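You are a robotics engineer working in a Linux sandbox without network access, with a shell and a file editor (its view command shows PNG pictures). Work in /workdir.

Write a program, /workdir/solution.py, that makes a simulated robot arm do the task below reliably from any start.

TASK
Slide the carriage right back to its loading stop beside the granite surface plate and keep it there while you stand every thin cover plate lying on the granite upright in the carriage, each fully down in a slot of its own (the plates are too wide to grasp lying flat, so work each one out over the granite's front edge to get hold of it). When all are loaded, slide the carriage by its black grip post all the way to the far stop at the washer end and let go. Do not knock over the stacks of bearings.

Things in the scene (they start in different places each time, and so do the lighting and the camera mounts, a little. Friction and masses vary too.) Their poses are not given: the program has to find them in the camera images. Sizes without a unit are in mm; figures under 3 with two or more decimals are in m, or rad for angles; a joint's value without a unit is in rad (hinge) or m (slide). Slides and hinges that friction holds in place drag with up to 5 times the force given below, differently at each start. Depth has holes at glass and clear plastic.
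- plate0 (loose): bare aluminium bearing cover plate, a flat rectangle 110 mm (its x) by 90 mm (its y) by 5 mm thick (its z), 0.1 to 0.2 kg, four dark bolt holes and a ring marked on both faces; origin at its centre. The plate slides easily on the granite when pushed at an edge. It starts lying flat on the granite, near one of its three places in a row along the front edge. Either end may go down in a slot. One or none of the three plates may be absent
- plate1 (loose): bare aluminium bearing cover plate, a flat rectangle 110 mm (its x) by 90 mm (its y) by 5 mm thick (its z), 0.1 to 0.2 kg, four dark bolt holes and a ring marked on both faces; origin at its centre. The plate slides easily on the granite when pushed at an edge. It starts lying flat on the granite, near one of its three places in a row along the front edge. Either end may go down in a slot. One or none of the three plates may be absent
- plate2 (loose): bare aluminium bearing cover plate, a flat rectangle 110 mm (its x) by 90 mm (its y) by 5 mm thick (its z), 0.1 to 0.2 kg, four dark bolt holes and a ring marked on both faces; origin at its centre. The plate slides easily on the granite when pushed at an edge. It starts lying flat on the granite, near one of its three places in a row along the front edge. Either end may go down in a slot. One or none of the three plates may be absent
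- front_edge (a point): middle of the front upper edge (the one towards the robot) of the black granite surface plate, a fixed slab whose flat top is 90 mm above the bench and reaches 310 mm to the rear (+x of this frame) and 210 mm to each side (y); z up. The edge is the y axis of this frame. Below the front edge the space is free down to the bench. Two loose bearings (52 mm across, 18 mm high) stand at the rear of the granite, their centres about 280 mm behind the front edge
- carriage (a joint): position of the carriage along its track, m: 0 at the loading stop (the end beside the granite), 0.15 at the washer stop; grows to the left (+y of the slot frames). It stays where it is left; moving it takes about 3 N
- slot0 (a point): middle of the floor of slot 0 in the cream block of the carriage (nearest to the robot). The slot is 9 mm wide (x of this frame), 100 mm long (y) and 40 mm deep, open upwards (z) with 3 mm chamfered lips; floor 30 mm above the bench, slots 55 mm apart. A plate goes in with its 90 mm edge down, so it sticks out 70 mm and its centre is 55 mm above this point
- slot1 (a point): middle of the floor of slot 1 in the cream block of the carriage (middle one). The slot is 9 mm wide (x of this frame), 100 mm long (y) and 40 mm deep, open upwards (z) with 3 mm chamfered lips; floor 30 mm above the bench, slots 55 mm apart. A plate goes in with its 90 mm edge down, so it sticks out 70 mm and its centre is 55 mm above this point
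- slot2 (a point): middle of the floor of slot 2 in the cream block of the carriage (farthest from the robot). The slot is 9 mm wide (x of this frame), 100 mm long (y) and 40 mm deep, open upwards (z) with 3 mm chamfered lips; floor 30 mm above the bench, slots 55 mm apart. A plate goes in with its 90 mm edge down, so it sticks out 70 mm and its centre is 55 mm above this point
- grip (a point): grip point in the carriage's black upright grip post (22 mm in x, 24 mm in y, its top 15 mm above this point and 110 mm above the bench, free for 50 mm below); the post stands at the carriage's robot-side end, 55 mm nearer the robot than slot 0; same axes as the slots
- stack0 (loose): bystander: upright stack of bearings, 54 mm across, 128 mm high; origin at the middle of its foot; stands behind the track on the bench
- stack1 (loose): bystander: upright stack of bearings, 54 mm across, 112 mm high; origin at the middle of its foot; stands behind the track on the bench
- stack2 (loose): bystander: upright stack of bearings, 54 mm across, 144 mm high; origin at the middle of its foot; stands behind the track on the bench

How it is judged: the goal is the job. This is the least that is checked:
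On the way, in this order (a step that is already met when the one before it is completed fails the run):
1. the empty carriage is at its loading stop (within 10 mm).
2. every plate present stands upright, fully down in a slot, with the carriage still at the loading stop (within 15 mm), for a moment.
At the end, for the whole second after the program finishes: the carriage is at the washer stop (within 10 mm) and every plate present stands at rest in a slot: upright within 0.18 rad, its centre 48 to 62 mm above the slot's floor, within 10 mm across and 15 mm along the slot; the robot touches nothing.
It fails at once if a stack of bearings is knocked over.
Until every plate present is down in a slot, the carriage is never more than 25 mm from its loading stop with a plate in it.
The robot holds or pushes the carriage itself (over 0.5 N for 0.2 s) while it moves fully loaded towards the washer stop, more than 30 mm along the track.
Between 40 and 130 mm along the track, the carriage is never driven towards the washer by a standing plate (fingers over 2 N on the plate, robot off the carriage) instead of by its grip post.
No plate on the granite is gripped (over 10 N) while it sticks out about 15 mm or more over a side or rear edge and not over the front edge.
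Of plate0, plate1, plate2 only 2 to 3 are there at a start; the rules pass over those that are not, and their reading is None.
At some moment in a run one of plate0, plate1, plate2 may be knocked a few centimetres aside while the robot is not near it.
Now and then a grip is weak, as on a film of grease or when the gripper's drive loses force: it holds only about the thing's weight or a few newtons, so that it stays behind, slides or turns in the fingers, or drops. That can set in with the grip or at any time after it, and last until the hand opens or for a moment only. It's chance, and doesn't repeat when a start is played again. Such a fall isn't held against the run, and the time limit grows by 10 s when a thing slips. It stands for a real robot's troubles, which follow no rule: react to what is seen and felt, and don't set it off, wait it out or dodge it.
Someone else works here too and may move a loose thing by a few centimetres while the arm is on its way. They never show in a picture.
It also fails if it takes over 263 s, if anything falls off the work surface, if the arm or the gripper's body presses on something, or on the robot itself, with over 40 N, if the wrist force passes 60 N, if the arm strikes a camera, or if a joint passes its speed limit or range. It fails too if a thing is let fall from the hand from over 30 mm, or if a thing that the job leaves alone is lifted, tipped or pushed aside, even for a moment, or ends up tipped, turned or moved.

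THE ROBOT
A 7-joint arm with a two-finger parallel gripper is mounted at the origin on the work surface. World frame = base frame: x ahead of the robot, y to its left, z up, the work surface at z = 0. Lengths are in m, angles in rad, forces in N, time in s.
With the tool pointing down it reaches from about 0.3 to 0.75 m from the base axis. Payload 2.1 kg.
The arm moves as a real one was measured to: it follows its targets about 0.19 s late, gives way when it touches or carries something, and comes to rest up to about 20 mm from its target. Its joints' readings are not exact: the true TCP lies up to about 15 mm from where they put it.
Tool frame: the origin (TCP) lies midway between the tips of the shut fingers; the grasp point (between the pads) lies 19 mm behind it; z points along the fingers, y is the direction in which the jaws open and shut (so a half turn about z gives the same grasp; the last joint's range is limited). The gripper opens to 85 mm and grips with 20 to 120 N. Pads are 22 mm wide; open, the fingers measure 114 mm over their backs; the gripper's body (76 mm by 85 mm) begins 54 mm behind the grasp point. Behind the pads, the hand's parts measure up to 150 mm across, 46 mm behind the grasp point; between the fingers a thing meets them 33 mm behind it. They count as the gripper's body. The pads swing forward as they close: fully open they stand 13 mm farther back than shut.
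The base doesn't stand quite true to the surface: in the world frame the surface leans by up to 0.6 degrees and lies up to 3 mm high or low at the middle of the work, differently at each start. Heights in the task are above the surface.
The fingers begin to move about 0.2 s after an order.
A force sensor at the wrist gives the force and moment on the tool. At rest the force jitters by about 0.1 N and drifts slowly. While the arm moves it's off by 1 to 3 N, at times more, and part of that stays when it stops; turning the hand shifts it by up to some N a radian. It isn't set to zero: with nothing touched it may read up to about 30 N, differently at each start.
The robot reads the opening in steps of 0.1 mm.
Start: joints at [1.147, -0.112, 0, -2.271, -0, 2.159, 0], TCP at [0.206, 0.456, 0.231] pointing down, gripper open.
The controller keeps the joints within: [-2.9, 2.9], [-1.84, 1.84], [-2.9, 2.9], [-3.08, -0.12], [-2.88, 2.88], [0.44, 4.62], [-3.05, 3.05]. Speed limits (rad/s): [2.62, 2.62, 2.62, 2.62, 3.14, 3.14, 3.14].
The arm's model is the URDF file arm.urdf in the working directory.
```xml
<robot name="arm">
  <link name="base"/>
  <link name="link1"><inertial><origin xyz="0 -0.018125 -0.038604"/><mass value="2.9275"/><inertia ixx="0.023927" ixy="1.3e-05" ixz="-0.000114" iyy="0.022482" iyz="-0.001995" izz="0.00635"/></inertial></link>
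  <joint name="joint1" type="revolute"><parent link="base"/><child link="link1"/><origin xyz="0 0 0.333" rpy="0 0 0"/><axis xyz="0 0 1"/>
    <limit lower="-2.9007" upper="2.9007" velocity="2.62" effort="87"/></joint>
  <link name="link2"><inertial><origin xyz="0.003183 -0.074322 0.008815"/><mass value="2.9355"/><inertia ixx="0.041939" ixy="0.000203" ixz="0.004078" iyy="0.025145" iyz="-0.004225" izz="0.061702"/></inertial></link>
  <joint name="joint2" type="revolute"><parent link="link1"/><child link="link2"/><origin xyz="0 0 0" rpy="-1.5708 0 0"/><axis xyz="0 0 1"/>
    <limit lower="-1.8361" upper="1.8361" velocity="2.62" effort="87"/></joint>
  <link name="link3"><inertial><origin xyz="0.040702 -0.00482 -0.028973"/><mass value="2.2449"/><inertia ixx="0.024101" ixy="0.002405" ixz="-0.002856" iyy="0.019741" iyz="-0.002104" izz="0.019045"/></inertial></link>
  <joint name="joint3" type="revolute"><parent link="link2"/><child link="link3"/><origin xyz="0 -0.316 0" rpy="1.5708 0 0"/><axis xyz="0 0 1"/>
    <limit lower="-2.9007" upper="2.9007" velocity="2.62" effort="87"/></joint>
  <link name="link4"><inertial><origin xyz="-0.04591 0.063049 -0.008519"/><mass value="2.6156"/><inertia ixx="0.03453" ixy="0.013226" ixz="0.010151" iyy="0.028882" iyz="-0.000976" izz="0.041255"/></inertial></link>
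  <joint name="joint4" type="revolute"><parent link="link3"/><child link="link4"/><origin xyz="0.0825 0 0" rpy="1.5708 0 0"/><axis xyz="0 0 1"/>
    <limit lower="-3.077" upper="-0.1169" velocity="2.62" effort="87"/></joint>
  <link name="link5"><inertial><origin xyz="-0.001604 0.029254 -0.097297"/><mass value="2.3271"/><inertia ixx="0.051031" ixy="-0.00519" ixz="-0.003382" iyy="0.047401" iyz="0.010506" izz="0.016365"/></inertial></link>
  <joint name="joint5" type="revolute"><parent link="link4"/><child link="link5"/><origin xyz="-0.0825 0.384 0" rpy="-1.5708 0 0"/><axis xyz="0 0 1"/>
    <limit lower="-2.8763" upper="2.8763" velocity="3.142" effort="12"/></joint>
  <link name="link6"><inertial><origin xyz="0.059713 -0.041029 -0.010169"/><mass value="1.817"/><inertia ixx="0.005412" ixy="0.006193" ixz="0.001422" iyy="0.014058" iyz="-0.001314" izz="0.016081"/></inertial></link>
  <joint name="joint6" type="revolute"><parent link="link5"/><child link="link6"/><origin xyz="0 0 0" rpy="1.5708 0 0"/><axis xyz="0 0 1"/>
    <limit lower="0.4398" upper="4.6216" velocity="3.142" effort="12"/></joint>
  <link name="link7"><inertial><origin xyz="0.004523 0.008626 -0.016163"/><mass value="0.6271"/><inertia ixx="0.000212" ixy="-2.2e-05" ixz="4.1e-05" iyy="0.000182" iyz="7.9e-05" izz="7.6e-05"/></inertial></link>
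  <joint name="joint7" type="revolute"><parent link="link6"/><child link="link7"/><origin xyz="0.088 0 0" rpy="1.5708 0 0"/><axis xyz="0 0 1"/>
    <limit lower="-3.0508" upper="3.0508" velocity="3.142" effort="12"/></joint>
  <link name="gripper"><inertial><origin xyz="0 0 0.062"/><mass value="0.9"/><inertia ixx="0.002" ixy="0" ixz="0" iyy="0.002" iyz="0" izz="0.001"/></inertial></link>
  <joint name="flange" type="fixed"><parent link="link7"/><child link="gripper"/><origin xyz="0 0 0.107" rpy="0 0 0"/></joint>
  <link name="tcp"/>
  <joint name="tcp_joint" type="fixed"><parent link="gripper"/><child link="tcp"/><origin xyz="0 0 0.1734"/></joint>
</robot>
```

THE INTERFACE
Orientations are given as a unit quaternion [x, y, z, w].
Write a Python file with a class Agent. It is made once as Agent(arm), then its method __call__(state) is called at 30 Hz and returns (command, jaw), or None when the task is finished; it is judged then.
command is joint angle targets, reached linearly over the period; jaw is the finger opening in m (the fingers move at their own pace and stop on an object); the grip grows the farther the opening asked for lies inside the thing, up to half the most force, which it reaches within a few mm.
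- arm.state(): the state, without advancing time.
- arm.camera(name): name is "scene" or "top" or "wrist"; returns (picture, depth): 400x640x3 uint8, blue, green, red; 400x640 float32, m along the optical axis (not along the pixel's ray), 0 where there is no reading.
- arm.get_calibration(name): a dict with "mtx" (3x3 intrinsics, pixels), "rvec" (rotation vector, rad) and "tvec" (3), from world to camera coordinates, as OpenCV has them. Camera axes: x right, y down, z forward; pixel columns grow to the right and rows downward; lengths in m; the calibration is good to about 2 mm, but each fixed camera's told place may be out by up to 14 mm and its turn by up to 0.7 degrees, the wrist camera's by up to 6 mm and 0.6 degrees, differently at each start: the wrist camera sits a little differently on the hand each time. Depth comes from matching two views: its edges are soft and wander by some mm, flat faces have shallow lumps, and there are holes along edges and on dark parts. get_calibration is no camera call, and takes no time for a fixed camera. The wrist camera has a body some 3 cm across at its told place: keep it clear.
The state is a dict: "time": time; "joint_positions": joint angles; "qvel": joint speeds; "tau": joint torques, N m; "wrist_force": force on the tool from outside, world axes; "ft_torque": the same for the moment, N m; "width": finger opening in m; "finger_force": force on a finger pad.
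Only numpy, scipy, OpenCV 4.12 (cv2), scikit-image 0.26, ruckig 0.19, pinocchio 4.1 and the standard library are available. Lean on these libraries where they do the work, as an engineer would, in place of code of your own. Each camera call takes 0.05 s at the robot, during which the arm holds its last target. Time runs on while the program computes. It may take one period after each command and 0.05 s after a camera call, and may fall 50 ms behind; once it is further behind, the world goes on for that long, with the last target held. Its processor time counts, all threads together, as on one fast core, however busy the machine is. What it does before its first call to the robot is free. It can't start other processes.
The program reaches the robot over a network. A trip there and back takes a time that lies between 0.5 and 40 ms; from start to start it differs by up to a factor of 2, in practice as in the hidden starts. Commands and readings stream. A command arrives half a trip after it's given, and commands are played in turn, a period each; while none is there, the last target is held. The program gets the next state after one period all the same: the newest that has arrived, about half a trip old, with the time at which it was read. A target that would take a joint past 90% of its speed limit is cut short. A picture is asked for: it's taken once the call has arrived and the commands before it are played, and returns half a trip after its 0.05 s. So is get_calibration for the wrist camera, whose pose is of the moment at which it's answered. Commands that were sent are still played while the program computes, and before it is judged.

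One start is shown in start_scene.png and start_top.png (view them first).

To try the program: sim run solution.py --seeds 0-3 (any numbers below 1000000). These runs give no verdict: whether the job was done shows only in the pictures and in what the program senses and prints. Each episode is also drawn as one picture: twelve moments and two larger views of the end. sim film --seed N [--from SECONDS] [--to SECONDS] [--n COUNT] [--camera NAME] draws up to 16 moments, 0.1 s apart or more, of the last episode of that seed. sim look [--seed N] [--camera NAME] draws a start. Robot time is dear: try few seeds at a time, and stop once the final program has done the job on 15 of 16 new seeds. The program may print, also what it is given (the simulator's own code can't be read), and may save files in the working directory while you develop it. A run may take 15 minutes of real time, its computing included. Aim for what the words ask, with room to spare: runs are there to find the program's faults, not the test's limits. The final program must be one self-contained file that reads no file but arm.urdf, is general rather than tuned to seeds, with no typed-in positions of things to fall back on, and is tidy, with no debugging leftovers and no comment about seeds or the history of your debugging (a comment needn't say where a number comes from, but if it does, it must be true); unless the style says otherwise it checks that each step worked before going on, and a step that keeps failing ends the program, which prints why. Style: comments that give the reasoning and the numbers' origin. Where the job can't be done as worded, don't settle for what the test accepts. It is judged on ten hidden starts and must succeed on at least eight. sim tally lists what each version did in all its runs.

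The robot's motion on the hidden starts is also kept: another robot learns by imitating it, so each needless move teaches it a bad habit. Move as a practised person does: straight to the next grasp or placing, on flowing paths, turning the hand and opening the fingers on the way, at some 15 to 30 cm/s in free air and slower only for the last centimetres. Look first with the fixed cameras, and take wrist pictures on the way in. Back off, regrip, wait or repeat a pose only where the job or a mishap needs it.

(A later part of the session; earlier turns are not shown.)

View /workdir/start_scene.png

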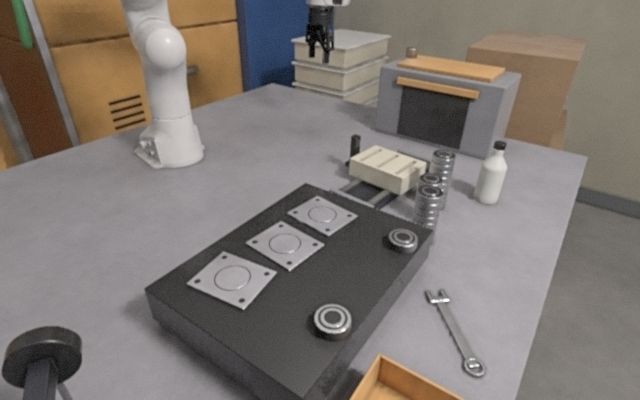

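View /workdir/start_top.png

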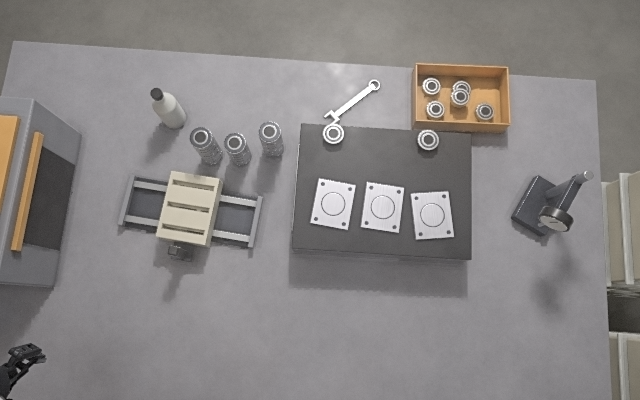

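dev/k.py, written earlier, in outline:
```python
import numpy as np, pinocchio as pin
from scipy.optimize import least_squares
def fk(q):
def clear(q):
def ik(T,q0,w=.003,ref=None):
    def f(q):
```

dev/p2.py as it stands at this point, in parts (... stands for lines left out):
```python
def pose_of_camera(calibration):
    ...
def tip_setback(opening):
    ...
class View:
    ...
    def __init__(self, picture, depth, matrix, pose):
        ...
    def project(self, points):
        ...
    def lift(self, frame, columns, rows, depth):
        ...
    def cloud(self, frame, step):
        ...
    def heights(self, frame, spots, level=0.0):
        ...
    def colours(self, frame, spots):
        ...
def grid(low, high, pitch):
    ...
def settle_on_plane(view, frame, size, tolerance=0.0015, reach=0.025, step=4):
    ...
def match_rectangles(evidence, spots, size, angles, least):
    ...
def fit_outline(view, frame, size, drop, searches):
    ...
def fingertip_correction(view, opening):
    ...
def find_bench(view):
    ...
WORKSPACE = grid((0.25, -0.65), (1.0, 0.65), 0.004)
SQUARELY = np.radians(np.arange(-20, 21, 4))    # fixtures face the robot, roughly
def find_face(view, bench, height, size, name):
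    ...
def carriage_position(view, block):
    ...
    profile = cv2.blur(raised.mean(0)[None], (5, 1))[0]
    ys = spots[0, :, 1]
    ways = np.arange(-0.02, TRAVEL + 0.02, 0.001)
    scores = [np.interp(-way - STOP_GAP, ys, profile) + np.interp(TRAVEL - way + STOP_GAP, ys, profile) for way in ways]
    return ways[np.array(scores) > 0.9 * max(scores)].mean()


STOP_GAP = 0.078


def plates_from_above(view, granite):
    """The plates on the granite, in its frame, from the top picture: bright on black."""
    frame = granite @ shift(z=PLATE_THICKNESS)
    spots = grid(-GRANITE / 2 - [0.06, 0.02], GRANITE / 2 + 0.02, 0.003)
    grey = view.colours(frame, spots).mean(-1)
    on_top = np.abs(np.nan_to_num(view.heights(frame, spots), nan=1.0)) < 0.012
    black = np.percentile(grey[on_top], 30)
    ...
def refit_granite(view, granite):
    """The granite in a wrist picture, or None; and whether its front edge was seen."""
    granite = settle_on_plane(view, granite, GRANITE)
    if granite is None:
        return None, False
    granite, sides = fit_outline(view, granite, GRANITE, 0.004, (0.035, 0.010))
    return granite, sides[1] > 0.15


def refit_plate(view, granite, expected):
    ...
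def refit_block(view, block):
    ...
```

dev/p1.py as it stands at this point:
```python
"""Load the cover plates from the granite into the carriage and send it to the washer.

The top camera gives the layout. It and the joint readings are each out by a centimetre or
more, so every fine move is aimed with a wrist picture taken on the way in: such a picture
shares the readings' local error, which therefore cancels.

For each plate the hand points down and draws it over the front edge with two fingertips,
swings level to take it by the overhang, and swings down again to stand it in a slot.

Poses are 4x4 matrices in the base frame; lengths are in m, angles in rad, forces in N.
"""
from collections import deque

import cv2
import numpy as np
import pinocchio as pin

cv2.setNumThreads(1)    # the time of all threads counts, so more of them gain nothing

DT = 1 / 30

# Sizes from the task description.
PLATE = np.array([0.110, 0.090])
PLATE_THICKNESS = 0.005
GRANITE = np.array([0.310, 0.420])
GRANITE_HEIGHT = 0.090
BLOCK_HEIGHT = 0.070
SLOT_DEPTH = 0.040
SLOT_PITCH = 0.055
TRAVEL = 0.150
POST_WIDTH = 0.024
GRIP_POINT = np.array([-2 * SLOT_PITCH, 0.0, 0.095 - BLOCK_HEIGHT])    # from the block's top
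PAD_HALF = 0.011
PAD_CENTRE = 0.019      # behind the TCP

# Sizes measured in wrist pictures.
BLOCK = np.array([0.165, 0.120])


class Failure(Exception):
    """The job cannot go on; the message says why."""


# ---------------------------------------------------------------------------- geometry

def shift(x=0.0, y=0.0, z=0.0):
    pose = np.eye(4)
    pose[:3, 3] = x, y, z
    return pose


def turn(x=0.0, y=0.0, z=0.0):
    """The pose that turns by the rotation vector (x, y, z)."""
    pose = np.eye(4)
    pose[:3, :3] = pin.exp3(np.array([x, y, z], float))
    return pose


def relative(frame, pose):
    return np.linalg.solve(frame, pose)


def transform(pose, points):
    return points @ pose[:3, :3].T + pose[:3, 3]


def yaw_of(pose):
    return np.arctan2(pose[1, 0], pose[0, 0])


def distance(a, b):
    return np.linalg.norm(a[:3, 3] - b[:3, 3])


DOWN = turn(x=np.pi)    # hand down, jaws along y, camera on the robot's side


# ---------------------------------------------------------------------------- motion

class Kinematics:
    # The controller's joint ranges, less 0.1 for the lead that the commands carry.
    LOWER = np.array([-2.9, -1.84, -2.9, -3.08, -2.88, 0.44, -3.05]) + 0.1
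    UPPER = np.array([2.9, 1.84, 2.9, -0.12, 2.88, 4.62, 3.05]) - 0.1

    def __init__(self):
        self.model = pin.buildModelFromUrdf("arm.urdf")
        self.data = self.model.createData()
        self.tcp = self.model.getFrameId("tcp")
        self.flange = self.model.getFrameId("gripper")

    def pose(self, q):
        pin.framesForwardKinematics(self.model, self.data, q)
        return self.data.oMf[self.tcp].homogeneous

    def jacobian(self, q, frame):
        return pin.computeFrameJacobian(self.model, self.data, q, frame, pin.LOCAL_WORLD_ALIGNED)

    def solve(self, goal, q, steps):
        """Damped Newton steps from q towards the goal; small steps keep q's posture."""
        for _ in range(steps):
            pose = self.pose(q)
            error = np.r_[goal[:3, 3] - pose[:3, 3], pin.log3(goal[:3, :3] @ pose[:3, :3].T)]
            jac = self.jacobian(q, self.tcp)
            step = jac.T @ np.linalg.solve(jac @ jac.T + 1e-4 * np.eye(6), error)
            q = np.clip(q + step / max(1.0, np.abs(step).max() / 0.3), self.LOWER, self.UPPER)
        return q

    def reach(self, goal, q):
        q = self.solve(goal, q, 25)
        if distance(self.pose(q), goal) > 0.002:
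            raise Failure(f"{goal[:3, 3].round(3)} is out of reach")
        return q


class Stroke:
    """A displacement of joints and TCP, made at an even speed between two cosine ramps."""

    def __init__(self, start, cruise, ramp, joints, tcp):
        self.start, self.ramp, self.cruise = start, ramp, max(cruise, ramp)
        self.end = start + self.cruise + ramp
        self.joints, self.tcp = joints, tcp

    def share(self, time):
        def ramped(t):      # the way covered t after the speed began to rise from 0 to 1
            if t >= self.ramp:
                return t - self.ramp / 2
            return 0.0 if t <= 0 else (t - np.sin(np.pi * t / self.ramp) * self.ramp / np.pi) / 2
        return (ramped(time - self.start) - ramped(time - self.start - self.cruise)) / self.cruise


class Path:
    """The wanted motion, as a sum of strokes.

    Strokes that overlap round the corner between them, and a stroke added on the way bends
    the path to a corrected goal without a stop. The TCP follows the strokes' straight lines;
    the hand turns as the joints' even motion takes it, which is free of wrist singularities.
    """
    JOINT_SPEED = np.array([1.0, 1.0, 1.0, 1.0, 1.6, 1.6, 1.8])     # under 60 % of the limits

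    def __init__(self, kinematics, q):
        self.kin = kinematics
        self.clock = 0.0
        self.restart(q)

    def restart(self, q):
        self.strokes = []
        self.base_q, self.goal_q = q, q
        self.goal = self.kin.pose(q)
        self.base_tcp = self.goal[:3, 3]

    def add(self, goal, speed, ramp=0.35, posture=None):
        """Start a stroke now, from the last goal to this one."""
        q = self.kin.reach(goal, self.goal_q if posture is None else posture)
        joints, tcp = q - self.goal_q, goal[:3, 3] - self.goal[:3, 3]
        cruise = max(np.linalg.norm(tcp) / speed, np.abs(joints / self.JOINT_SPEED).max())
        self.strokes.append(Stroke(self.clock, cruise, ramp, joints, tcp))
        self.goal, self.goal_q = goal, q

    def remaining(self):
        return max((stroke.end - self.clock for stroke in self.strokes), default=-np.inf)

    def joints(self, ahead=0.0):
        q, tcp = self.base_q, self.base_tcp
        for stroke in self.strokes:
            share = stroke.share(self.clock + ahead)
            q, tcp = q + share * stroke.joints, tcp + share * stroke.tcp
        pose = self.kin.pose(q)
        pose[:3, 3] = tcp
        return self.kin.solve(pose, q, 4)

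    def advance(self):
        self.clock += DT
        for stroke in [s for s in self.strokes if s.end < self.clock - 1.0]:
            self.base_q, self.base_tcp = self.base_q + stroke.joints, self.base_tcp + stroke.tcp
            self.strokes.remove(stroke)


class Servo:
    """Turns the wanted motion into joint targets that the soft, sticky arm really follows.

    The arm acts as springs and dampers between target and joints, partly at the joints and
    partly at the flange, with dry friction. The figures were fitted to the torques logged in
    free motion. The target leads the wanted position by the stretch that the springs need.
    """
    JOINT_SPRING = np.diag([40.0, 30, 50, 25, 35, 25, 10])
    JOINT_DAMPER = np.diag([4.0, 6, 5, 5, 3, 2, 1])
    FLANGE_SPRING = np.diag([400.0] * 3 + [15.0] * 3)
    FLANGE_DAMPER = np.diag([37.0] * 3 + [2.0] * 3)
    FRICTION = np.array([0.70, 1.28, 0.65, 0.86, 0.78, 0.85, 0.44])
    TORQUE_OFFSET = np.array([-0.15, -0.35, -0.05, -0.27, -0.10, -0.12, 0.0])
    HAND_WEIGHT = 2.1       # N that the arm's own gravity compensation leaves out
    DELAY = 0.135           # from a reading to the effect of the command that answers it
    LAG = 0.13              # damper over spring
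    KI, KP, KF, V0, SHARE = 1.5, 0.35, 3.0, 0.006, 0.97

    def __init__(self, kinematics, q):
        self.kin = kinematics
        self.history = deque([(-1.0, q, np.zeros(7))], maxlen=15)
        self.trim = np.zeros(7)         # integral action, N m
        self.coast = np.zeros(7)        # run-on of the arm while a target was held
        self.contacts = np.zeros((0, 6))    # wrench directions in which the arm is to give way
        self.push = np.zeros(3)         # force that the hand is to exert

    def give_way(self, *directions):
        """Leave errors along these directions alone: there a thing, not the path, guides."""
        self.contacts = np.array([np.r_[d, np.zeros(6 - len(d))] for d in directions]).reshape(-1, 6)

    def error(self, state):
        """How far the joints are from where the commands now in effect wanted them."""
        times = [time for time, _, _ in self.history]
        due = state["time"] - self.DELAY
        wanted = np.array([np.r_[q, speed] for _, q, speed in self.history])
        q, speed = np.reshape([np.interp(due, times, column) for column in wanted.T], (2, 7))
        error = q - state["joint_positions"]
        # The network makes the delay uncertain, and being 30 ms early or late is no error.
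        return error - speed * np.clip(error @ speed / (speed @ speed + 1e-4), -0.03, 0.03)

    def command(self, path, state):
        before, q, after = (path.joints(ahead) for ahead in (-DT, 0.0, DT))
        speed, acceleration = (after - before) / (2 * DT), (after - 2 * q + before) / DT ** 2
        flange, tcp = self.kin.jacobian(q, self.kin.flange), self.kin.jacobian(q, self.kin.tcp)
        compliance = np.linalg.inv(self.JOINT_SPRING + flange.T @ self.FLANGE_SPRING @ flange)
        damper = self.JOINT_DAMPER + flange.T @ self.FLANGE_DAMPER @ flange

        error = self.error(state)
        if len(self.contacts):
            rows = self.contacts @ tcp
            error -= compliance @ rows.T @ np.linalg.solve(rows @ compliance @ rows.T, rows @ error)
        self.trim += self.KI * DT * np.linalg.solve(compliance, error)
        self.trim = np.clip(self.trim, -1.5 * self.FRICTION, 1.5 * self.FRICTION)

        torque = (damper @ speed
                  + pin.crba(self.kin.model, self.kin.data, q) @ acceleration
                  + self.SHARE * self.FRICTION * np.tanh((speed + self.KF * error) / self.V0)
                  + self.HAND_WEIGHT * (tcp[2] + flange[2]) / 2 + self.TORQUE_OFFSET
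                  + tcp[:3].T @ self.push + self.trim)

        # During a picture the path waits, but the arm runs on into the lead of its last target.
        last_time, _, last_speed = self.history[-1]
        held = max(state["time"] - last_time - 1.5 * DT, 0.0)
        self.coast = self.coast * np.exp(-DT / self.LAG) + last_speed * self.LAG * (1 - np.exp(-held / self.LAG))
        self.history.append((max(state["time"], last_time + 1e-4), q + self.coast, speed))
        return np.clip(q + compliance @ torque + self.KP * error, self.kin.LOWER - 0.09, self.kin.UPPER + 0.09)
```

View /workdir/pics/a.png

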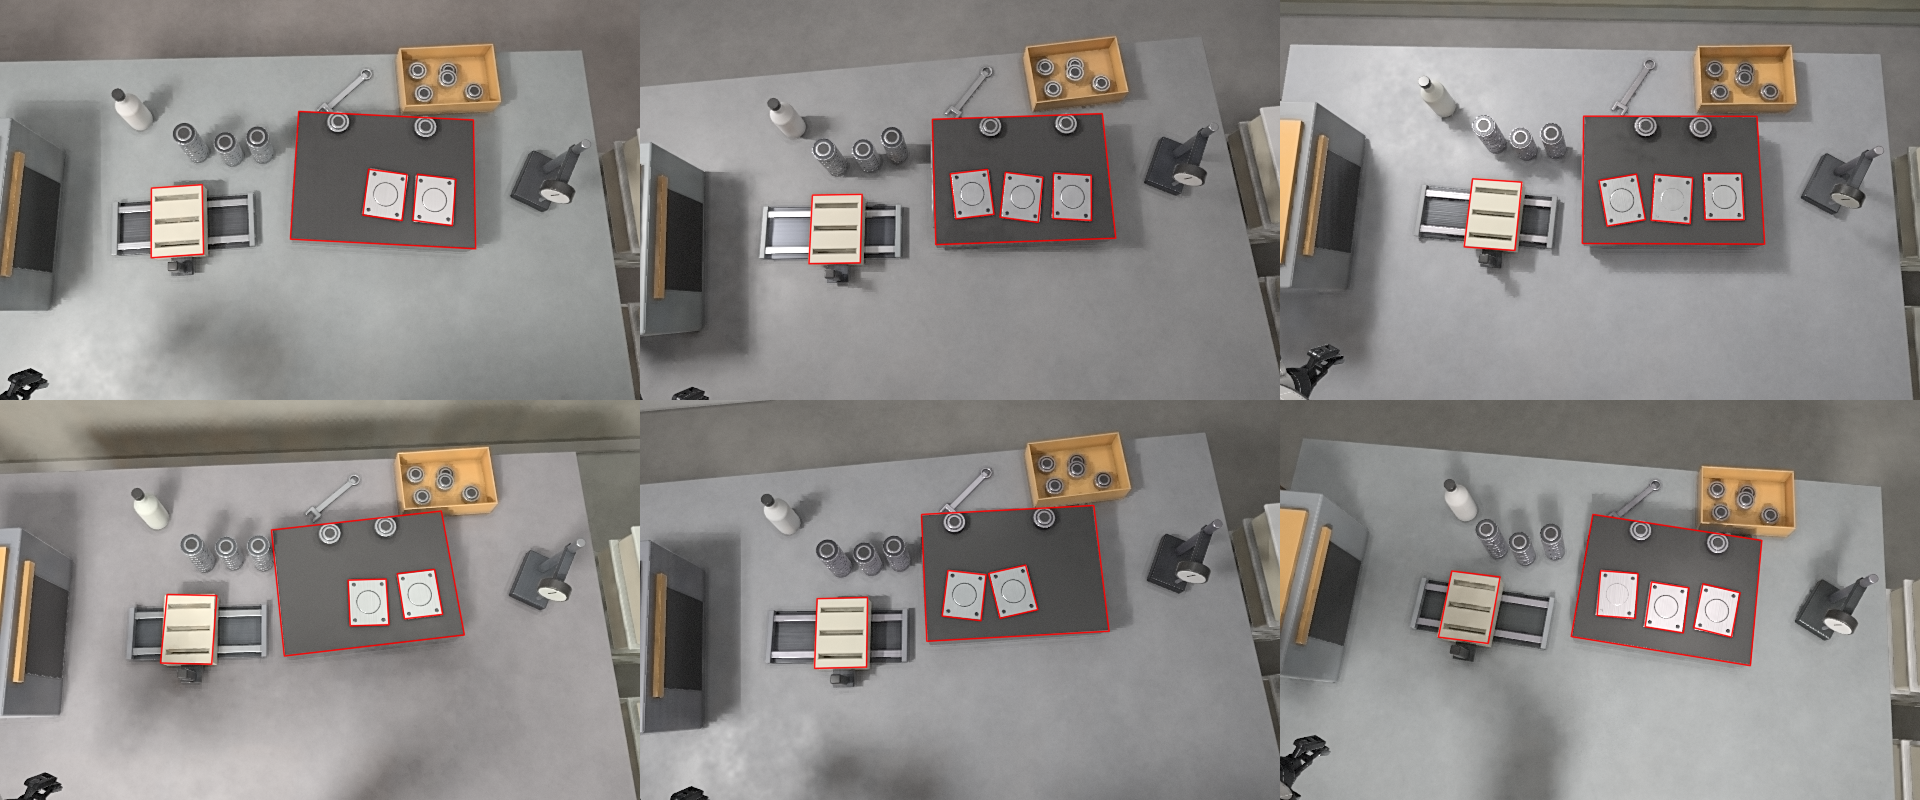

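```bash
cd /workdir; python - <<'E'
s=open('dev/p2.py').read()
s=s.replace("STOP_GAP = 0.078\n\n\n","").replace("(0.035, 0.010)","(0.045, 0.010)")
s+='''

def refit_block_by_post(view, block):
    """The block, placed by its post: coming in to the post, the fingers hide its sides."""
    top = block @ shift(GRIP_POINT[0], 0, POST_HEIGHT - BLOCK_HEIGHT)
    points = view.cloud(top, 2)
    on_hand = np.linalg.norm(points - relative(top, view.pose)[:3, 3], axis=1) < 0.17
    points = points[(np.abs(points) < (0.055, 0.06, 0.028)).all(1) & ~on_hand]
    if len(points) < 60:
        return None
    points = points[points[:, 2] > np.percentile(points[:, 2], 90) - 0.003]
    top, sides = fit_outline(view, top @ shift(*np.median(points, 0)), POST, 0.004, (0.006,))
    block = block @ shift(*relative(block, top)[:3, 3] - (GRIP_POINT[0], 0, POST_HEIGHT - BLOCK_HEIGHT))
    block = settle_on_plane(view, block, BLOCK, reach=0.008, step=3)
    if block is None:
        return None
    return fit_outline(view, block, BLOCK, 0.004, (0.010, 0.006))[0]
'''
open('dev/p2.py','w').write(s)
s=open('dev/p1.py').read()
s=s.replace("POST_WIDTH = 0.024\n","POST = np.array([0.022, 0.024])\nPOST_HEIGHT = 0.110\n").replace("BLOCK = np.array([0.165, 0.120])\n","BLOCK = np.array([0.165, 0.120])\nSTOP_GAP = 0.088        # from the block's centre to the middle of the end stop that it is at\n")
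open('dev/p1.py','w').write(s)
E
cat > dev/p3.py <<'E'


# ---------------------------------------------------------------------------- the job

TRAVEL_SPEED = 0.28
NEAR_SPEED = 0.14
TOUCH_SPEED = 0.03

OVERHANG = 0.040        # leaves the plate's centre 15 mm behind the edge
BITE = 0.027            # of the fingertips into the overhang; they stay 9 mm off the granite
HOOK_OPENING = 0.048    # two fingertips this far apart steer the plate that they push
POST_OPENING = 0.055
GRASP_OPENING = 0.036
RELEASE_OPENING = 0.024

# The level hand comes in 20 degrees from the right: straight on, the wrist would brush the
# robot's own column at the plate nearest to the carriage.
SLANT = np.radians(20)
LEVEL = turn(z=SLANT) @ turn(x=np.pi / 2) @ turn(y=np.pi / 2)
GRASP = shift(BITE - PLATE[0] / 2, 0, -PLATE_THICKNESS / 2) @ LEVEL     # from the plate's top face

# Postures to start the inverse kinematics from. For the level hand the wrist is rolled over,
# since its offset would otherwise hang below the hand and meet the bench.
DOWN_POSTURE = np.array([0.0, 0.45, 0.0, -1.85, 0.0, 2.3, 0.0])
LEVEL_POSTURE = np.array([-0.9, 0.55, -0.1, -2.55, 1.9, 1.5, 1.6])
SLOT_POSTURE = np.array([0.1, 0.3, 0.0, -2.1, 0.45, 2.3, -1.6])


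def over_post(block, height=0.0):
    return block @ shift(*GRIP_POINT) @ shift(z=height - PAD_CENTRE + 0.002) @ DOWN


def in_slot(block, slot, height):
    """The pose of a plate whose lower edge is this high above a slot's lips."""
    return block @ shift((slot - 1) * SLOT_PITCH, 0, height + PLATE[0] / 2) @ turn(y=np.pi / 2) \
        @ shift(z=PLATE_THICKNESS / 2)


class Agent:
    """The job is a generator that plans strokes and yields once for every control period."""

    def __init__(self, arm):
        self.arm = arm
        self.kin = Kinematics()
        self.state = arm.state()
        self.path = Path(self.kin, self.state["joint_positions"])
        self.servo = Servo(self.kin, self.state["joint_positions"])
        self.jaw = self.state["width"]
        self.forces = deque(maxlen=12)
        self.script = self.job()

    def __call__(self, state):
        self.state = state
        self.forces.append(state["wrist_force"])
        try:
            next(self.script)
        except StopIteration:
            return None
        except Failure as failure:
            print(f"stopped at {state['time']:.1f} s: {failure}")
            return None
        self.path.advance()
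        return self.servo.command(self.path, self.state), self.jaw

    # ---- senses

    def tcp(self):
        return self.kin.pose(self.state["joint_positions"])

    def force(self):
        return np.mean(list(self.forces)[-2:], 0)

    def look_from_top(self):
        images = self.arm.camera("top")
        self.state = self.arm.state()
        return View(*images, self.top["mtx"], pose_of_camera(self.top))

    def look_from_wrist(self):
        """A wrist picture, posed by the joints as they were when it was taken."""
        before = self.state
        images = self.arm.camera("wrist")
        self.state = after = self.arm.state()
        # The answer comes 0.05 s after the picture.
        course = CubicHermiteSpline([before["time"], after["time"]],
                                    [before["joint_positions"], after["joint_positions"]],
                                    [before["qvel"], after["qvel"]])
        return View(*images, self.lens, self.kin.pose(course(after["time"] - 0.05)) @ self.mount)

    def survey(self):
        """Calibrate the wrist camera on the fingertips and find the fixtures from the top."""
        wrist = self.arm.get_calibration("wrist")
        self.lens, told = wrist["mtx"], relative(self.tcp(), pose_of_camera(wrist))
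        self.mount = fingertip_correction(View(*self.arm.camera("wrist"), self.lens, told), self.jaw) @ told
        self.top = self.arm.get_calibration("top")
        view = self.look_from_top()
        bench = find_bench(view)
        self.granite_from_top = find_face(view, bench, GRANITE_HEIGHT, GRANITE, "granite")
        block = find_face(view, bench, BLOCK_HEIGHT, BLOCK, "carriage")
        return block, carriage_position(view, block), plates_from_above(view, self.granite_from_top)

    # ---- motion

    def move(self, goal, speed, overlap=0.35, ramp=0.35, posture=None):
        """Go towards the goal, and return `overlap` s before it, for the next stroke to blend in."""
        self.path.add(goal, speed, ramp, posture)
        yield from self.follow(overlap)

    def follow(self, overlap):
        while self.path.remaining() > overlap:
            yield

    def wait(self, seconds):
        for _ in range(round(seconds / DT)):
            yield

    def halt(self):
        """Drop the rest of the path and let the arm rest where it is."""
        self.path.restart(self.kin.solve(self.tcp(), self.path.joints(), 4))
        self.servo.give_way(*np.eye(6))
        self.servo.push = np.zeros(3)

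    def feel(self, direction, threshold, overlap=-0.25):
        """Follow the path until something resists in this direction; tells whether it did."""
        rest = np.median(self.forces, 0)
        while self.path.remaining() > overlap:
            if (rest - self.force()) @ direction > threshold:
                self.halt()
                return True
            yield
        return False

    def close(self):
        """Shut the fingers and wait until they stand still."""
        self.jaw = 0.0
        widths = deque(maxlen=3)
        yield from self.wait(0.3)
        for _ in range(60):
            widths.append(self.state["width"])
            if len(widths) == 3 and np.ptp(widths) < 0.0003:
                break
            yield

    def release(self, opening):
        self.jaw = opening
        for _ in range(45):
            if self.state["width"] > opening - 0.012:
                break
            yield

    # ---- the carriage

    def slide(self, block, way):
        """Take the post from above and slide the carriage by about `way`, on to its stop."""
        self.jaw = POST_OPENING
        yield from self.move(over_post(block), NEAR_SPEED, overlap=0.1)
        yield from self.close()
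        if abs(self.state["width"] - POST[1]) > 0.005:
            raise Failure("post")
        along = np.sign(way) * block[:3, 1]
        start, rest = self.tcp(), np.median(list(self.forces)[-3:], 0)
        self.halt()
        self.path.add(shift(*along * (abs(way) - 0.010)) @ start, 0.15, 0.4)
        creeping, drags, push = False, [], 0.0
        while True:
            if not creeping and self.path.remaining() < 0.4:
                self.path.add(shift(*along * (abs(way) + 0.06)) @ start, TOUCH_SPEED, 0.3)
                creeping = True
            resistance = (rest - self.force()) @ along
            gone = (self.tcp() - start)[:3, 3] @ along - (self.state["width"] - POST[1]) / 2
            if 0.003 < gone < abs(way) - 0.012:
                drags.append(resistance)
            drag = np.median(drags) if drags else 15.0
            if resistance > (drag + 7 if gone > abs(way) - 0.012 else 30) or self.path.remaining() < -0.3:
                break
            push += 0.25 * (np.clip(resistance, 0, drag + 2) - push)
            self.servo.push = push * along
            yield
        self.note("slide", way, gone, drag, resistance)
        self.halt()
        block = shift(*(self.tcp() - start)[:3, 3]) @ block
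        yield from self.release(POST_OPENING)
        self.servo.give_way()
        return block

    # ---- the plates

    def draw_out(self, plate):
        """Hook two fingertips behind the plate and draw it out over the front edge."""
        def hook(pose, gap, height):
            return pose @ shift(PLATE[0] / 2 + PAD_HALF + gap, 0,
                                height - PLATE_THICKNESS - tip_setback(HOOK_OPENING)) @ DOWN

        self.jaw = HOOK_OPENING
        plate = self.granite @ plate
        yield from self.move(hook(plate, -0.01, 0.075), TRAVEL_SPEED, overlap=0.25, ramp=0.45, posture=DOWN_POSTURE)
        view = self.look_from_wrist()
        self.granite, _ = refit_granite(view, self.granite)
        plate = refit_plate(view, self.granite, plate)
        self.note("plate", self.granite, plate)
        up = self.granite[:3, 2]
        yield from self.move(hook(plate, 0.008, 0.008), NEAR_SPEED)
        self.path.add(hook(plate, 0.008, -0.012), TOUCH_SPEED, 0.25)
        touched = yield from self.feel(-up, 3.0)
        height = relative(hook(plate, 0, 0), self.tcp())[2, 3]
        self.note("touch", touched, -height)
        height = -height + 0.0012
        self.servo.give_way()

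        def drawn(granite):
            y = np.clip(relative(granite, plate)[1, 3], -0.15, 0.15)
            return granite @ shift(-GRANITE[0] / 2 + PLATE[0] / 2 - OVERHANG, y, PLATE_THICKNESS)

        yield from self.move(hook(plate, 0.006, height), NEAR_SPEED, overlap=0.15, ramp=0.1)
        yield from self.move(hook(drawn(self.granite), 0.0, height), 0.09, overlap=0.55)
        view = self.look_from_wrist()
        granite, seen = refit_granite(view, self.granite)
        self.note("pull", granite, seen, refit_plate(view, granite, drawn(granite) @ shift(0.03)))
        if seen:
            offset = relative(self.granite, granite)
            self.granite = self.granite @ shift(*offset[:2, 3]) @ turn(z=yaw_of(offset))
        plate = drawn(self.granite)
        yield from self.move(hook(plate, 0.0, height), 0.09, overlap=0.0, ramp=0.25)
        yield from self.move(hook(plate, 0.004, 0.045), 0.2, overlap=0.25, ramp=0.25)
        return plate

    def pick(self, plate):
        """Swing the hand level in front of the plate and take it by the overhang."""
        def before(pose, back, height):
            return pose @ shift(z=height) @ GRASP @ shift(z=-back)

        self.jaw = GRASP_OPENING
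        yield from self.move(before(plate, 0.065, 0.075), TRAVEL_SPEED, overlap=0.1, ramp=0.5, posture=LEVEL_POSTURE)
        view = self.look_from_wrist()
        granite, seen = refit_granite(view, self.granite)
        plate = refit_plate(view, granite, plate)
        self.note("pick", granite, seen, plate, relative(granite, plate))
        yield from self.move(before(plate, 0.050, 0.0), NEAR_SPEED, overlap=0.3)
        self.path.add(before(plate, 0.0, 0.0), 0.09, 0.35)
        blocked = yield from self.feel(self.path.goal[:3, 2], 6.0, overlap=0.0)
        self.servo.give_way(granite[:3, 2])
        yield from self.close()
        self.note("grasped", blocked, self.state["width"], relative(self.tcp(), plate), np.linalg.inv(GRASP))
        self.servo.give_way()
        yield from self.move(before(plate, 0.0, 0.06), 0.18, overlap=0.3, ramp=0.3)

    def place(self, slot):
        held = np.linalg.inv(GRASP)
        def hand(height, y=0.0):
            return shift(*self.block[:3, 1] * y) @ in_slot(self.block, slot, height) @ np.linalg.inv(held)

        yield from self.move(hand(0.045, -0.012), TRAVEL_SPEED, overlap=0.1, ramp=0.5, posture=SLOT_POSTURE)
        view = self.look_from_wrist()
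        block = refit_block(view, self.block)
        self.note("block", self.block, block)
        self.block = block
        up = block[:3, 2]
        yield from self.move(hand(0.007), 0.10, overlap=0.15)
        self.path.add(hand(-0.008), TOUCH_SPEED, 0.25)
        hit = yield from self.feel(-up, 4.0, overlap=0.25)
        if not hit:
            self.servo.give_way(*np.eye(3))
            self.path.add(hand(-0.034), 0.08, 0.25)
            hit = yield from self.feel(-up, 5.0, overlap=0.25)
        if not hit:
            self.path.add(hand(-0.055), TOUCH_SPEED, 0.25)
            hit = yield from self.feel(-up, 4.0)
        self.note("seated", hit, relative(in_slot(block, slot, -SLOT_DEPTH), self.tcp() @ held))
        self.look_from_wrist()
        yield from self.release(RELEASE_OPENING)
        self.servo.give_way()

    def note(self, *what):
        pass

    def job(self):
        block, way, plates = self.survey()
        self.jaw = POST_OPENING
        yield from self.move(over_post(block, 0.075), TRAVEL_SPEED, overlap=0.25, ramp=0.45)
        seen = refit_block_by_post(self.look_from_wrist(), block)
        self.note("post", block, seen)
        self.granite = shift(*(seen - block)[:3, 3]) @ self.granite_from_top
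        self.block = loading = yield from self.slide(seen, -way)
        for slot in reversed(range(len(plates))):
            yield from self.move(shift(z=0.085) @ self.path.goal, 0.22, overlap=0.3, ramp=0.3)
            plate = yield from self.draw_out(max(plates, key=lambda pose: pose[1, 3]))
            yield from self.pick(plate)
            yield from self.place(slot)
            plates = plates_from_above(self.look_from_top(), self.granite_from_top)
        yield from self.move(shift(z=0.06) @ self.path.goal, 0.2, overlap=0.25, ramp=0.3)
        yield from self.move(over_post(loading, 0.08), TRAVEL_SPEED, overlap=0.25, posture=DOWN_POSTURE)
        block = yield from self.slide(loading, TRAVEL)
        yield from self.move(over_post(block, 0.08), 0.2, overlap=-0.2)
E
sed -i 's/^import pinocchio as pin/import pinocchio as pin\nfrom scipy.interpolate import CubicHermiteSpline/' dev/p1.py
cat dev/p1.py dev/p2.py dev/p3.py > solution.py
cat > dev/w.py <<'E'
import pickle,os,traceback,time as _t
exec(open('solution.py').read())
Base=Agent
def fmt(x):
    if isinstance(x,np.ndarray) and x.shape==(4,4): return '[%s | %s]'%(' '.join('%.1f'%a for a in x[:3,3]*1e3),' '.join('%.1f'%a for a in np.degrees(pin.log3(x[:3,:3]))))
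    if isinstance(x,(float,np.floating)): return '%.4f'%x
    if isinstance(x,(list,tuple)): return '('+', '.join(map(fmt,x))+')'
    if isinstance(x,np.ndarray): return str(x.round(4))
    return str(x)
class Agent(Base):
    def __init__(s,arm):
        s.log=[];s.pics=[];s.notes=[];Base.__init__(s,arm)
    def note(s,*w):
        s.notes.append((s.state['time'],w));print('%.1f'%s.state['time'],*map(fmt,w))
    def look_from_wrist(s):
        b=s.state;v=Base.look_from_wrist(s);s.pics.append(dict(k='wrist',im=v.picture,d=v.depth,K=v.matrix,pose=v.pose,mount=s.mount,b=b,a=s.state));return v
    def look_from_top(s):
        v=Base.look_from_top(s);s.pics.append(dict(k='top',im=v.picture,d=v.depth,K=v.matrix,pose=v.pose,a=s.state));return v
    def __call__(s,st):
        try: c=Base.__call__(s,st)
        except Exception: print(traceback.format_exc());c=None
        if c is None:
            n='data/run%03d.pkl'%len([f for f in os.listdir('data') if f[:3]=='run']);pickle.dump((s.log,s.pics,s.notes),open(n,'wb'));print(n)
        else: s.log.append((st,c,s.servo.history[-1],s.servo.error(st),s.servo.trim.copy()))
        return c
E
cat > dev/clr.py <<'E'
import sys;sys.path.insert(0,'.')
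from solution import *
import k as KK
np.set_printoptions(precision=2,suppress=True,linewidth=170)
kin=Kinematics()
def box(lo,hi,n=5): return np.stack(np.meshgrid(*[np.linspace(a,b,n) for a,b in zip(lo,hi)]),-1).reshape(-1,3)
hand=np.vstack([box((-.011,-.033,-.04),(.011,.033,0)),box((-.02,-.068,-.09),(.02,.068,-.052)),box((-.04,-.043,-.28),(.04,.043,-.07)),box((-.09,-.025,-.16),(-.055,.01,-.125))])
pl=transform(np.linalg.inv(GRASP),box((-.055,-.045,-.005),(.055,.045,0)))
def sd(p,lo,hi):
    d=np.maximum(np.array(lo)-p,p-np.array(hi));return (np.linalg.norm(np.maximum(d,0),axis=1)+np.minimum(d.max(1),0)).min()
for ex,y in((.47,-.05),(.52,-.22),(.5,-.38)):
  for slot in (2,0):
    plate=shift(ex+.015,y,.095);block=shift(.56,.14,.07)
    q=kin.reach(plate@shift(.066,0,-.007)@DOWN,DOWN_POSTURE);P=Path(kin,q);rows=[]
    def go(g,sp,ov,r,post=None,carry=False):
        P.add(g,sp,r,post)
        while P.remaining()>ov:
            P.advance();q=P.joints();T=kin.pose(q);h=transform(T,hand);p=transform(T,pl);v=abs(P.joints(DT)-q)/DT
            G=((ex,-.45,0),(ex+.31,0,.09))
            rows.append([carry,*KK.clear(q),sd(h,*G),sd(h,(ex-.04,y-.045,.09),(ex+.07,y+.045,.095)),sd(p,*G),sd(np.vstack([h,p]),(.69,.02,0),(.8,.26,.144)),sd(np.vstack([h,p]),(.555,.095,0),(.62,.185,.14)) if slot==0 else 1,sd(p,(.44,.128,0),(.462,.152,.11)),(v/[2.62,2.62,2.62,2.62,3.14,3.14,3.14]).max(),np.degrees(np.arcsin(-T[2,2])),*T[:3,3]])
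    go(plate@shift(.07,0,.04)@DOWN,.2,.25,.25);rows.clear()
    go(plate@shift(z=.075)@GRASP@shift(z=-.065),.28,0,.5,LEVEL_POSTURE);r=np.array(rows);print(ex,y,slot,'swing',len(r)/30,(r[:,1:5].min(0)*1e3).round(),r[:,9].max().round(2),P.goal_q)
    go(plate@GRASP@shift(z=-.05),.14,.3,.35);go(plate@GRASP,.1,0,.35);print('   in',(np.array(rows)[:,1:3].min(0)*1e3).round());go(plate@shift(z=.06)@GRASP,.18,.3,.3);rows.clear()
    go(shift(y=-.012)@in_slot(block,slot,.045)@GRASP,.28,0,.5,SLOT_POSTURE);r=np.array(rows);print('   carry',len(r)/30,(r[:,[1,2,3,5,6,7,8]].min(0)*1e3).round(),r[:,9].max().round(2),P.goal_q)
    if slot==2 and y==-.22: print(r[::5][:,[5,10,11,12,13]]*[1e3,1,1e3,1e3,1e3])
E
python dev/clr.py
```

```text
Traceback (most recent call last):
  File "/workdir/dev/clr.py", line 22, in <module>
    go(plate@shift(z=.075)@GRASP@shift(z=-.065),.28,0,.5,LEVEL_POSTURE);r=np.array(rows);print(ex,y,slot,'swing',len(r)/30,(r[:,1:5].min(0)*1e3).round(),r[:,9].max().round(2),P.goal_q)
    ~~^^^^^^^^^^^^^^^^^^^^^^^^^^^^^^^^^^^^^^^^^^^^^^^^^^^^^^^^^^^^^^^^^
  File "/workdir/dev/clr.py", line 16, in go
    P.add(g,sp,r,post)
    ~~~~~^^^^^^^^^^^^^
  File "/workdir/solution.py", line 156, in add
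    q = self.kin.reach(goal, self.goal_q if posture is None else posture)
  File "/workdir/solution.py", line 114, in reach
    raise Failure(f"{goal[:3, 3].round(3)} is out of reach")
solution.Failure: [ 0.4  -0.07  0.17] is out of reach
```

```bash
cd /workdir; python - <<'E'
s=open('solution.py').read()
a=s.index("# The level hand comes in 20");b=s.index("# Postures to start")
s=s[:a]+s[b:]
s=s.replace('''def in_slot(''','''def grasp_of(plate):
    """The level hand's pose on a plate's overhang, in the frame of the plate's top face.

    The hand comes in from the right: 35 degrees off the line from the base, the wrist stays
    clear of the robot's column, and 20 degrees off the plate the camera sees the plate's side.
    """
    bearing = np.arctan2(plate[1, 3], plate[0, 3])
    slant = max(np.radians(20), bearing + np.radians(35) - yaw_of(plate))
    return shift(BITE - PLATE[0] / 2, 0, -PLATE_THICKNESS / 2) @ turn(z=slant) @ turn(x=np.pi / 2) @ turn(y=np.pi / 2)


def in_slot(''')
s=s.replace("            return pose @ shift(z=height) @ GRASP @ shift(z=-back)\n\n","            return pose @ shift(z=height) @ grasp @ shift(z=-back)\n\n        grasp = grasp_of(plate)\n        self.held = np.linalg.inv(grasp)\n")
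s=s.replace("relative(self.tcp(), plate), np.linalg.inv(GRASP))","relative(self.tcp(), plate), self.held)").replace("held = np.linalg.inv(GRASP)","held = self.held")
open('solution.py','w').write(s)
s=open('dev/clr.py').read()
s=s.replace("pl=transform(np.linalg.inv(GRASP),box((-.055,-.045,-.005),(.055,.045,0)))\n","").replace("    q=kin.reach(plate@","    GRASP=grasp_of(plate);pl=transform(np.linalg.inv(GRASP),box((-.055,-.045,-.005),(.055,.045,0)))\n    q=kin.reach(plate@").replace("((.47,-.05),","((.47,-.03),(.48,-.12),")
open('dev/clr.py','w').write(s)
E
python dev/clr.py
```

```text
0.47 -0.03 2 swing 1.5666666666666667 [123. 132.  29.  26.] 0.68 [-0.81  0.18 -0.1  -2.86  1.69  1.57  1.67]
   in [ 48. 132.]
   carry 2.5 [  92.  152.   10.   29.   64. 1000.   48.] 0.63 [-0.03  0.3   0.05 -1.9   0.63  2.11 -1.91]
0.47 -0.03 0 swing 1.5666666666666667 [123. 132.  29.  26.] 0.68 [-0.81  0.18 -0.1  -2.86  1.69  1.57  1.67]
   in [ 48. 132.]
   carry 2.533333333333333 [ 92. 152.  16.  30. 142.  34.   9.] 0.62 [-0.01  0.    0.04 -2.3   0.69  2.19 -1.99]
0.48 -0.12 2 swing 1.6 [122. 150.  31.  26.] 0.71 [-0.88  0.21 -0.14 -2.81  1.75  1.56  1.7 ]
   in [ 47. 150.]
   carry 2.433333333333333 [  92.  172.   15.   29.   65. 1000.   58.] 0.63 [ 0.06  0.28  0.02 -1.89  0.44  2.15 -1.75]
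0.48 -0.12 0 swing 1.6 [122. 150.  31.  26.] 0.71 [-0.88  0.21 -0.14 -2.81  1.75  1.56  1.7 ]
   in [ 47. 150.]
   carry 2.433333333333333 [ 92. 172.  17.  33. 143.  34.  16.] 0.62 [ 0.08 -0.02  0.02 -2.3   0.49  2.25 -1.78]
0.52 -0.22 2 swing 1.7333333333333334 [122. 209.  31.  26.] 0.7 [-0.9   0.35 -0.16 -2.54  1.75  1.56  1.83]
   in [ 47. 209.]
   carry 2.466666666666667 [  92.  225.   17.   30.   65. 1000.   81.] 0.61 [ 0.07  0.28  0.01 -1.89  0.42  2.16 -1.72]
[[  44.5     0.01  507.01 -219.98  137.03]
 [  58.04    0.44  508.34 -215.7   152.59]
 [  52.3     2.4   513.82 -198.02  155.37]
 [  41.68    6.08  522.56 -169.86  159.06]
 [  34.09   10.62  531.72 -140.36  162.91]
 [  30.56   15.8   540.87 -110.87  166.77]
 [  33.21   21.54  550.02  -81.37  170.63]
 [  34.02   27.76  559.18  -51.88  174.48]
 [  42.03   34.39  568.33  -22.38  178.34]
 [  62.69   41.32  577.48    7.11  182.19]
 [  81.38   48.47  586.64   36.61  186.05]
 [  71.15   55.71  595.79   66.11  189.91]
 [  70.66   62.79  604.89   95.43  193.74]
 [  79.91   68.01  612.03  118.43  196.75]
 [  86.23   69.89  614.82  127.43  197.93]]
0.52 -0.22 0 swing 1.7333333333333334 [122. 209.  31.  26.] 0.7 [-0.9   0.35 -0.16 -2.54  1.75  1.56  1.83]
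   in [ 47. 209.]
   carry 2.5 [ 92. 224.  17.  30. 140.  29.  30.] 0.6 [ 0.09 -0.03  0.02 -2.3   0.46  2.26 -1.75]
0.5 -0.38 2 swing 2.0 [123. 273.  31.  26.] 0.67 [-1.03  0.59 -0.25 -2.11  1.62  1.44  2.03]
   in [ 48. 273.]
   carry 2.6 [  92.  277.   17.   22.   65. 1000.  108.] 0.59 [ 0.07  0.28  0.01 -1.89  0.42  2.16 -1.72]
0.5 -0.38 0 swing 2.0 [123. 273.  31.  26.] 0.67 [-1.03  0.59 -0.25 -2.11  1.62  1.44  2.03]
   in [ 48. 273.]
   carry 2.6 [ 92. 254.  17.  22. 144.  35.  35.] 0.58 [ 0.09 -0.03  0.02 -2.3   0.46  2.26 -1.75]
```

```bash
cd /workdir; sed -i 's/before(plate, 0.0, 0.06), 0.18, overlap=0.3/before(plate, 0.0, 0.075), 0.2, overlap=0.3/; s/hand(0.045, -0.012)/hand(0.052, -0.012)/' solution.py; sim run dev/w.py --seeds 2
```

```text
seed 2: ran (54.68 s, 0.41 s of it while the program computed)
  peaks (forces smoothed over 0.04 s; joint_speed as a share of its limit): {'wrist_N': 15.29, 'joint_speed': 0.68}
  printed:
    1.9 post [586.1 218.0 78.6 | 0.5 -0.4 -6.3] [585.4 209.0 76.7 | 0.3 -1.3 -5.4]
    5.0 slide -0.0505 0.0620 3.7938 11.3108
    7.4 plate [651.9 -250.3 95.8 | -0.8 -0.9 -4.0] [623.9 -128.0 98.6 | -0.8 -0.9 -0.9]
    8.3 touch True 0.0023
    9.4 pull [652.2 -247.2 95.3 | -0.7 -0.9 -3.7] False [560.2 -120.3 97.2 | -0.7 -0.9 -3.1]
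    11.9 pick [649.6 -244.9 86.2 | 0.0 0.5 -3.2] True [514.5 -109.4 92.5 | 0.0 0.5 -3.2] [-142.5 127.8 5.0 | 0.0 0.0 -0.0]
    14.0 grasped False 0.0039 [-12.3 0.9 25.0 | -54.8 -87.8 -88.0] [-12.3 2.5 25.2 | -55.0 -87.9 -87.9]
    16.8 block [579.5 147.7 75.9 | 0.3 -1.3 -5.4] [575.3 139.8 71.2 | -0.9 -1.0 -5.1]
    18.8 seated True [-4.6 1.3 1.2 | 0.1 -0.2 0.3]
    21.5 plate [652.0 -249.4 93.4 | -1.0 -0.6 -4.1] [600.4 -244.5 97.8 | -1.0 -0.7 -12.0]
    22.4 touch True 0.0026
    23.4 pull [651.8 -249.4 93.2 | -0.9 -0.6 -3.6] True [552.6 -239.1 97.0 | -0.9 -0.7 -7.7]
    25.9 pick [645.9 -256.8 84.7 | 0.3 0.7 -3.2] True [507.4 -226.3 91.5 | 0.3 0.7 -3.2] [-140.0 22.9 5.0 | 0.0 0.0 -0.0]
    28.0 grasped False 0.0039 [-9.5 0.9 26.3 | -58.4 -83.6 -83.8] [-9.6 2.5 26.3 | -58.6 -83.7 -83.7]
    30.8 block [575.3 139.8 71.2 | -0.9 -1.0 -5.1] [576.1 141.2 72.5 | -0.7 -1.0 -5.4]
    32.2 seated True [-39.1 0.8 1.5 | 0.1 -0.3 0.3]
    35.3 plate [647.5 -248.6 90.8 | -1.2 -0.3 -4.1] [586.6 -362.6 97.9 | -1.2 -0.4 -11.3]
    36.2 touch True 0.0026
    37.2 pull [648.3 -245.9 90.5 | -1.1 -0.3 -3.7] False [538.2 -356.6 97.1 | -1.1 -0.3 -7.5]
    39.9 pick [645.1 -235.0 82.5 | 0.2 1.0 -3.4] False [495.9 -342.4 89.7 | 0.2 1.0 -4.0] [-142.6 -116.1 5.0 | 0.0 -0.0 -0.5]
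    42.0 grasped False 0.0039 [-9.4 0.4 26.7 | -58.4 -83.6 -83.8] [-9.6 2.5 26.3 | -58.6 -83.7 -83.7]
    44.9 block [576.1 141.2 72.5 | -0.7 -1.0 -5.4] [576.1 142.6 73.1 | -0.6 -1.0 -4.9]
    46.7 seated True [-5.1 0.5 -0.4 | -0.0 0.0 0.1]
    51.9 slide 0.1500 0.1515 8.3117 15.4449
    data/run000.pkl
seed 2 drawn, picture: /workdir/pics/film_9_2.png
1 run
```

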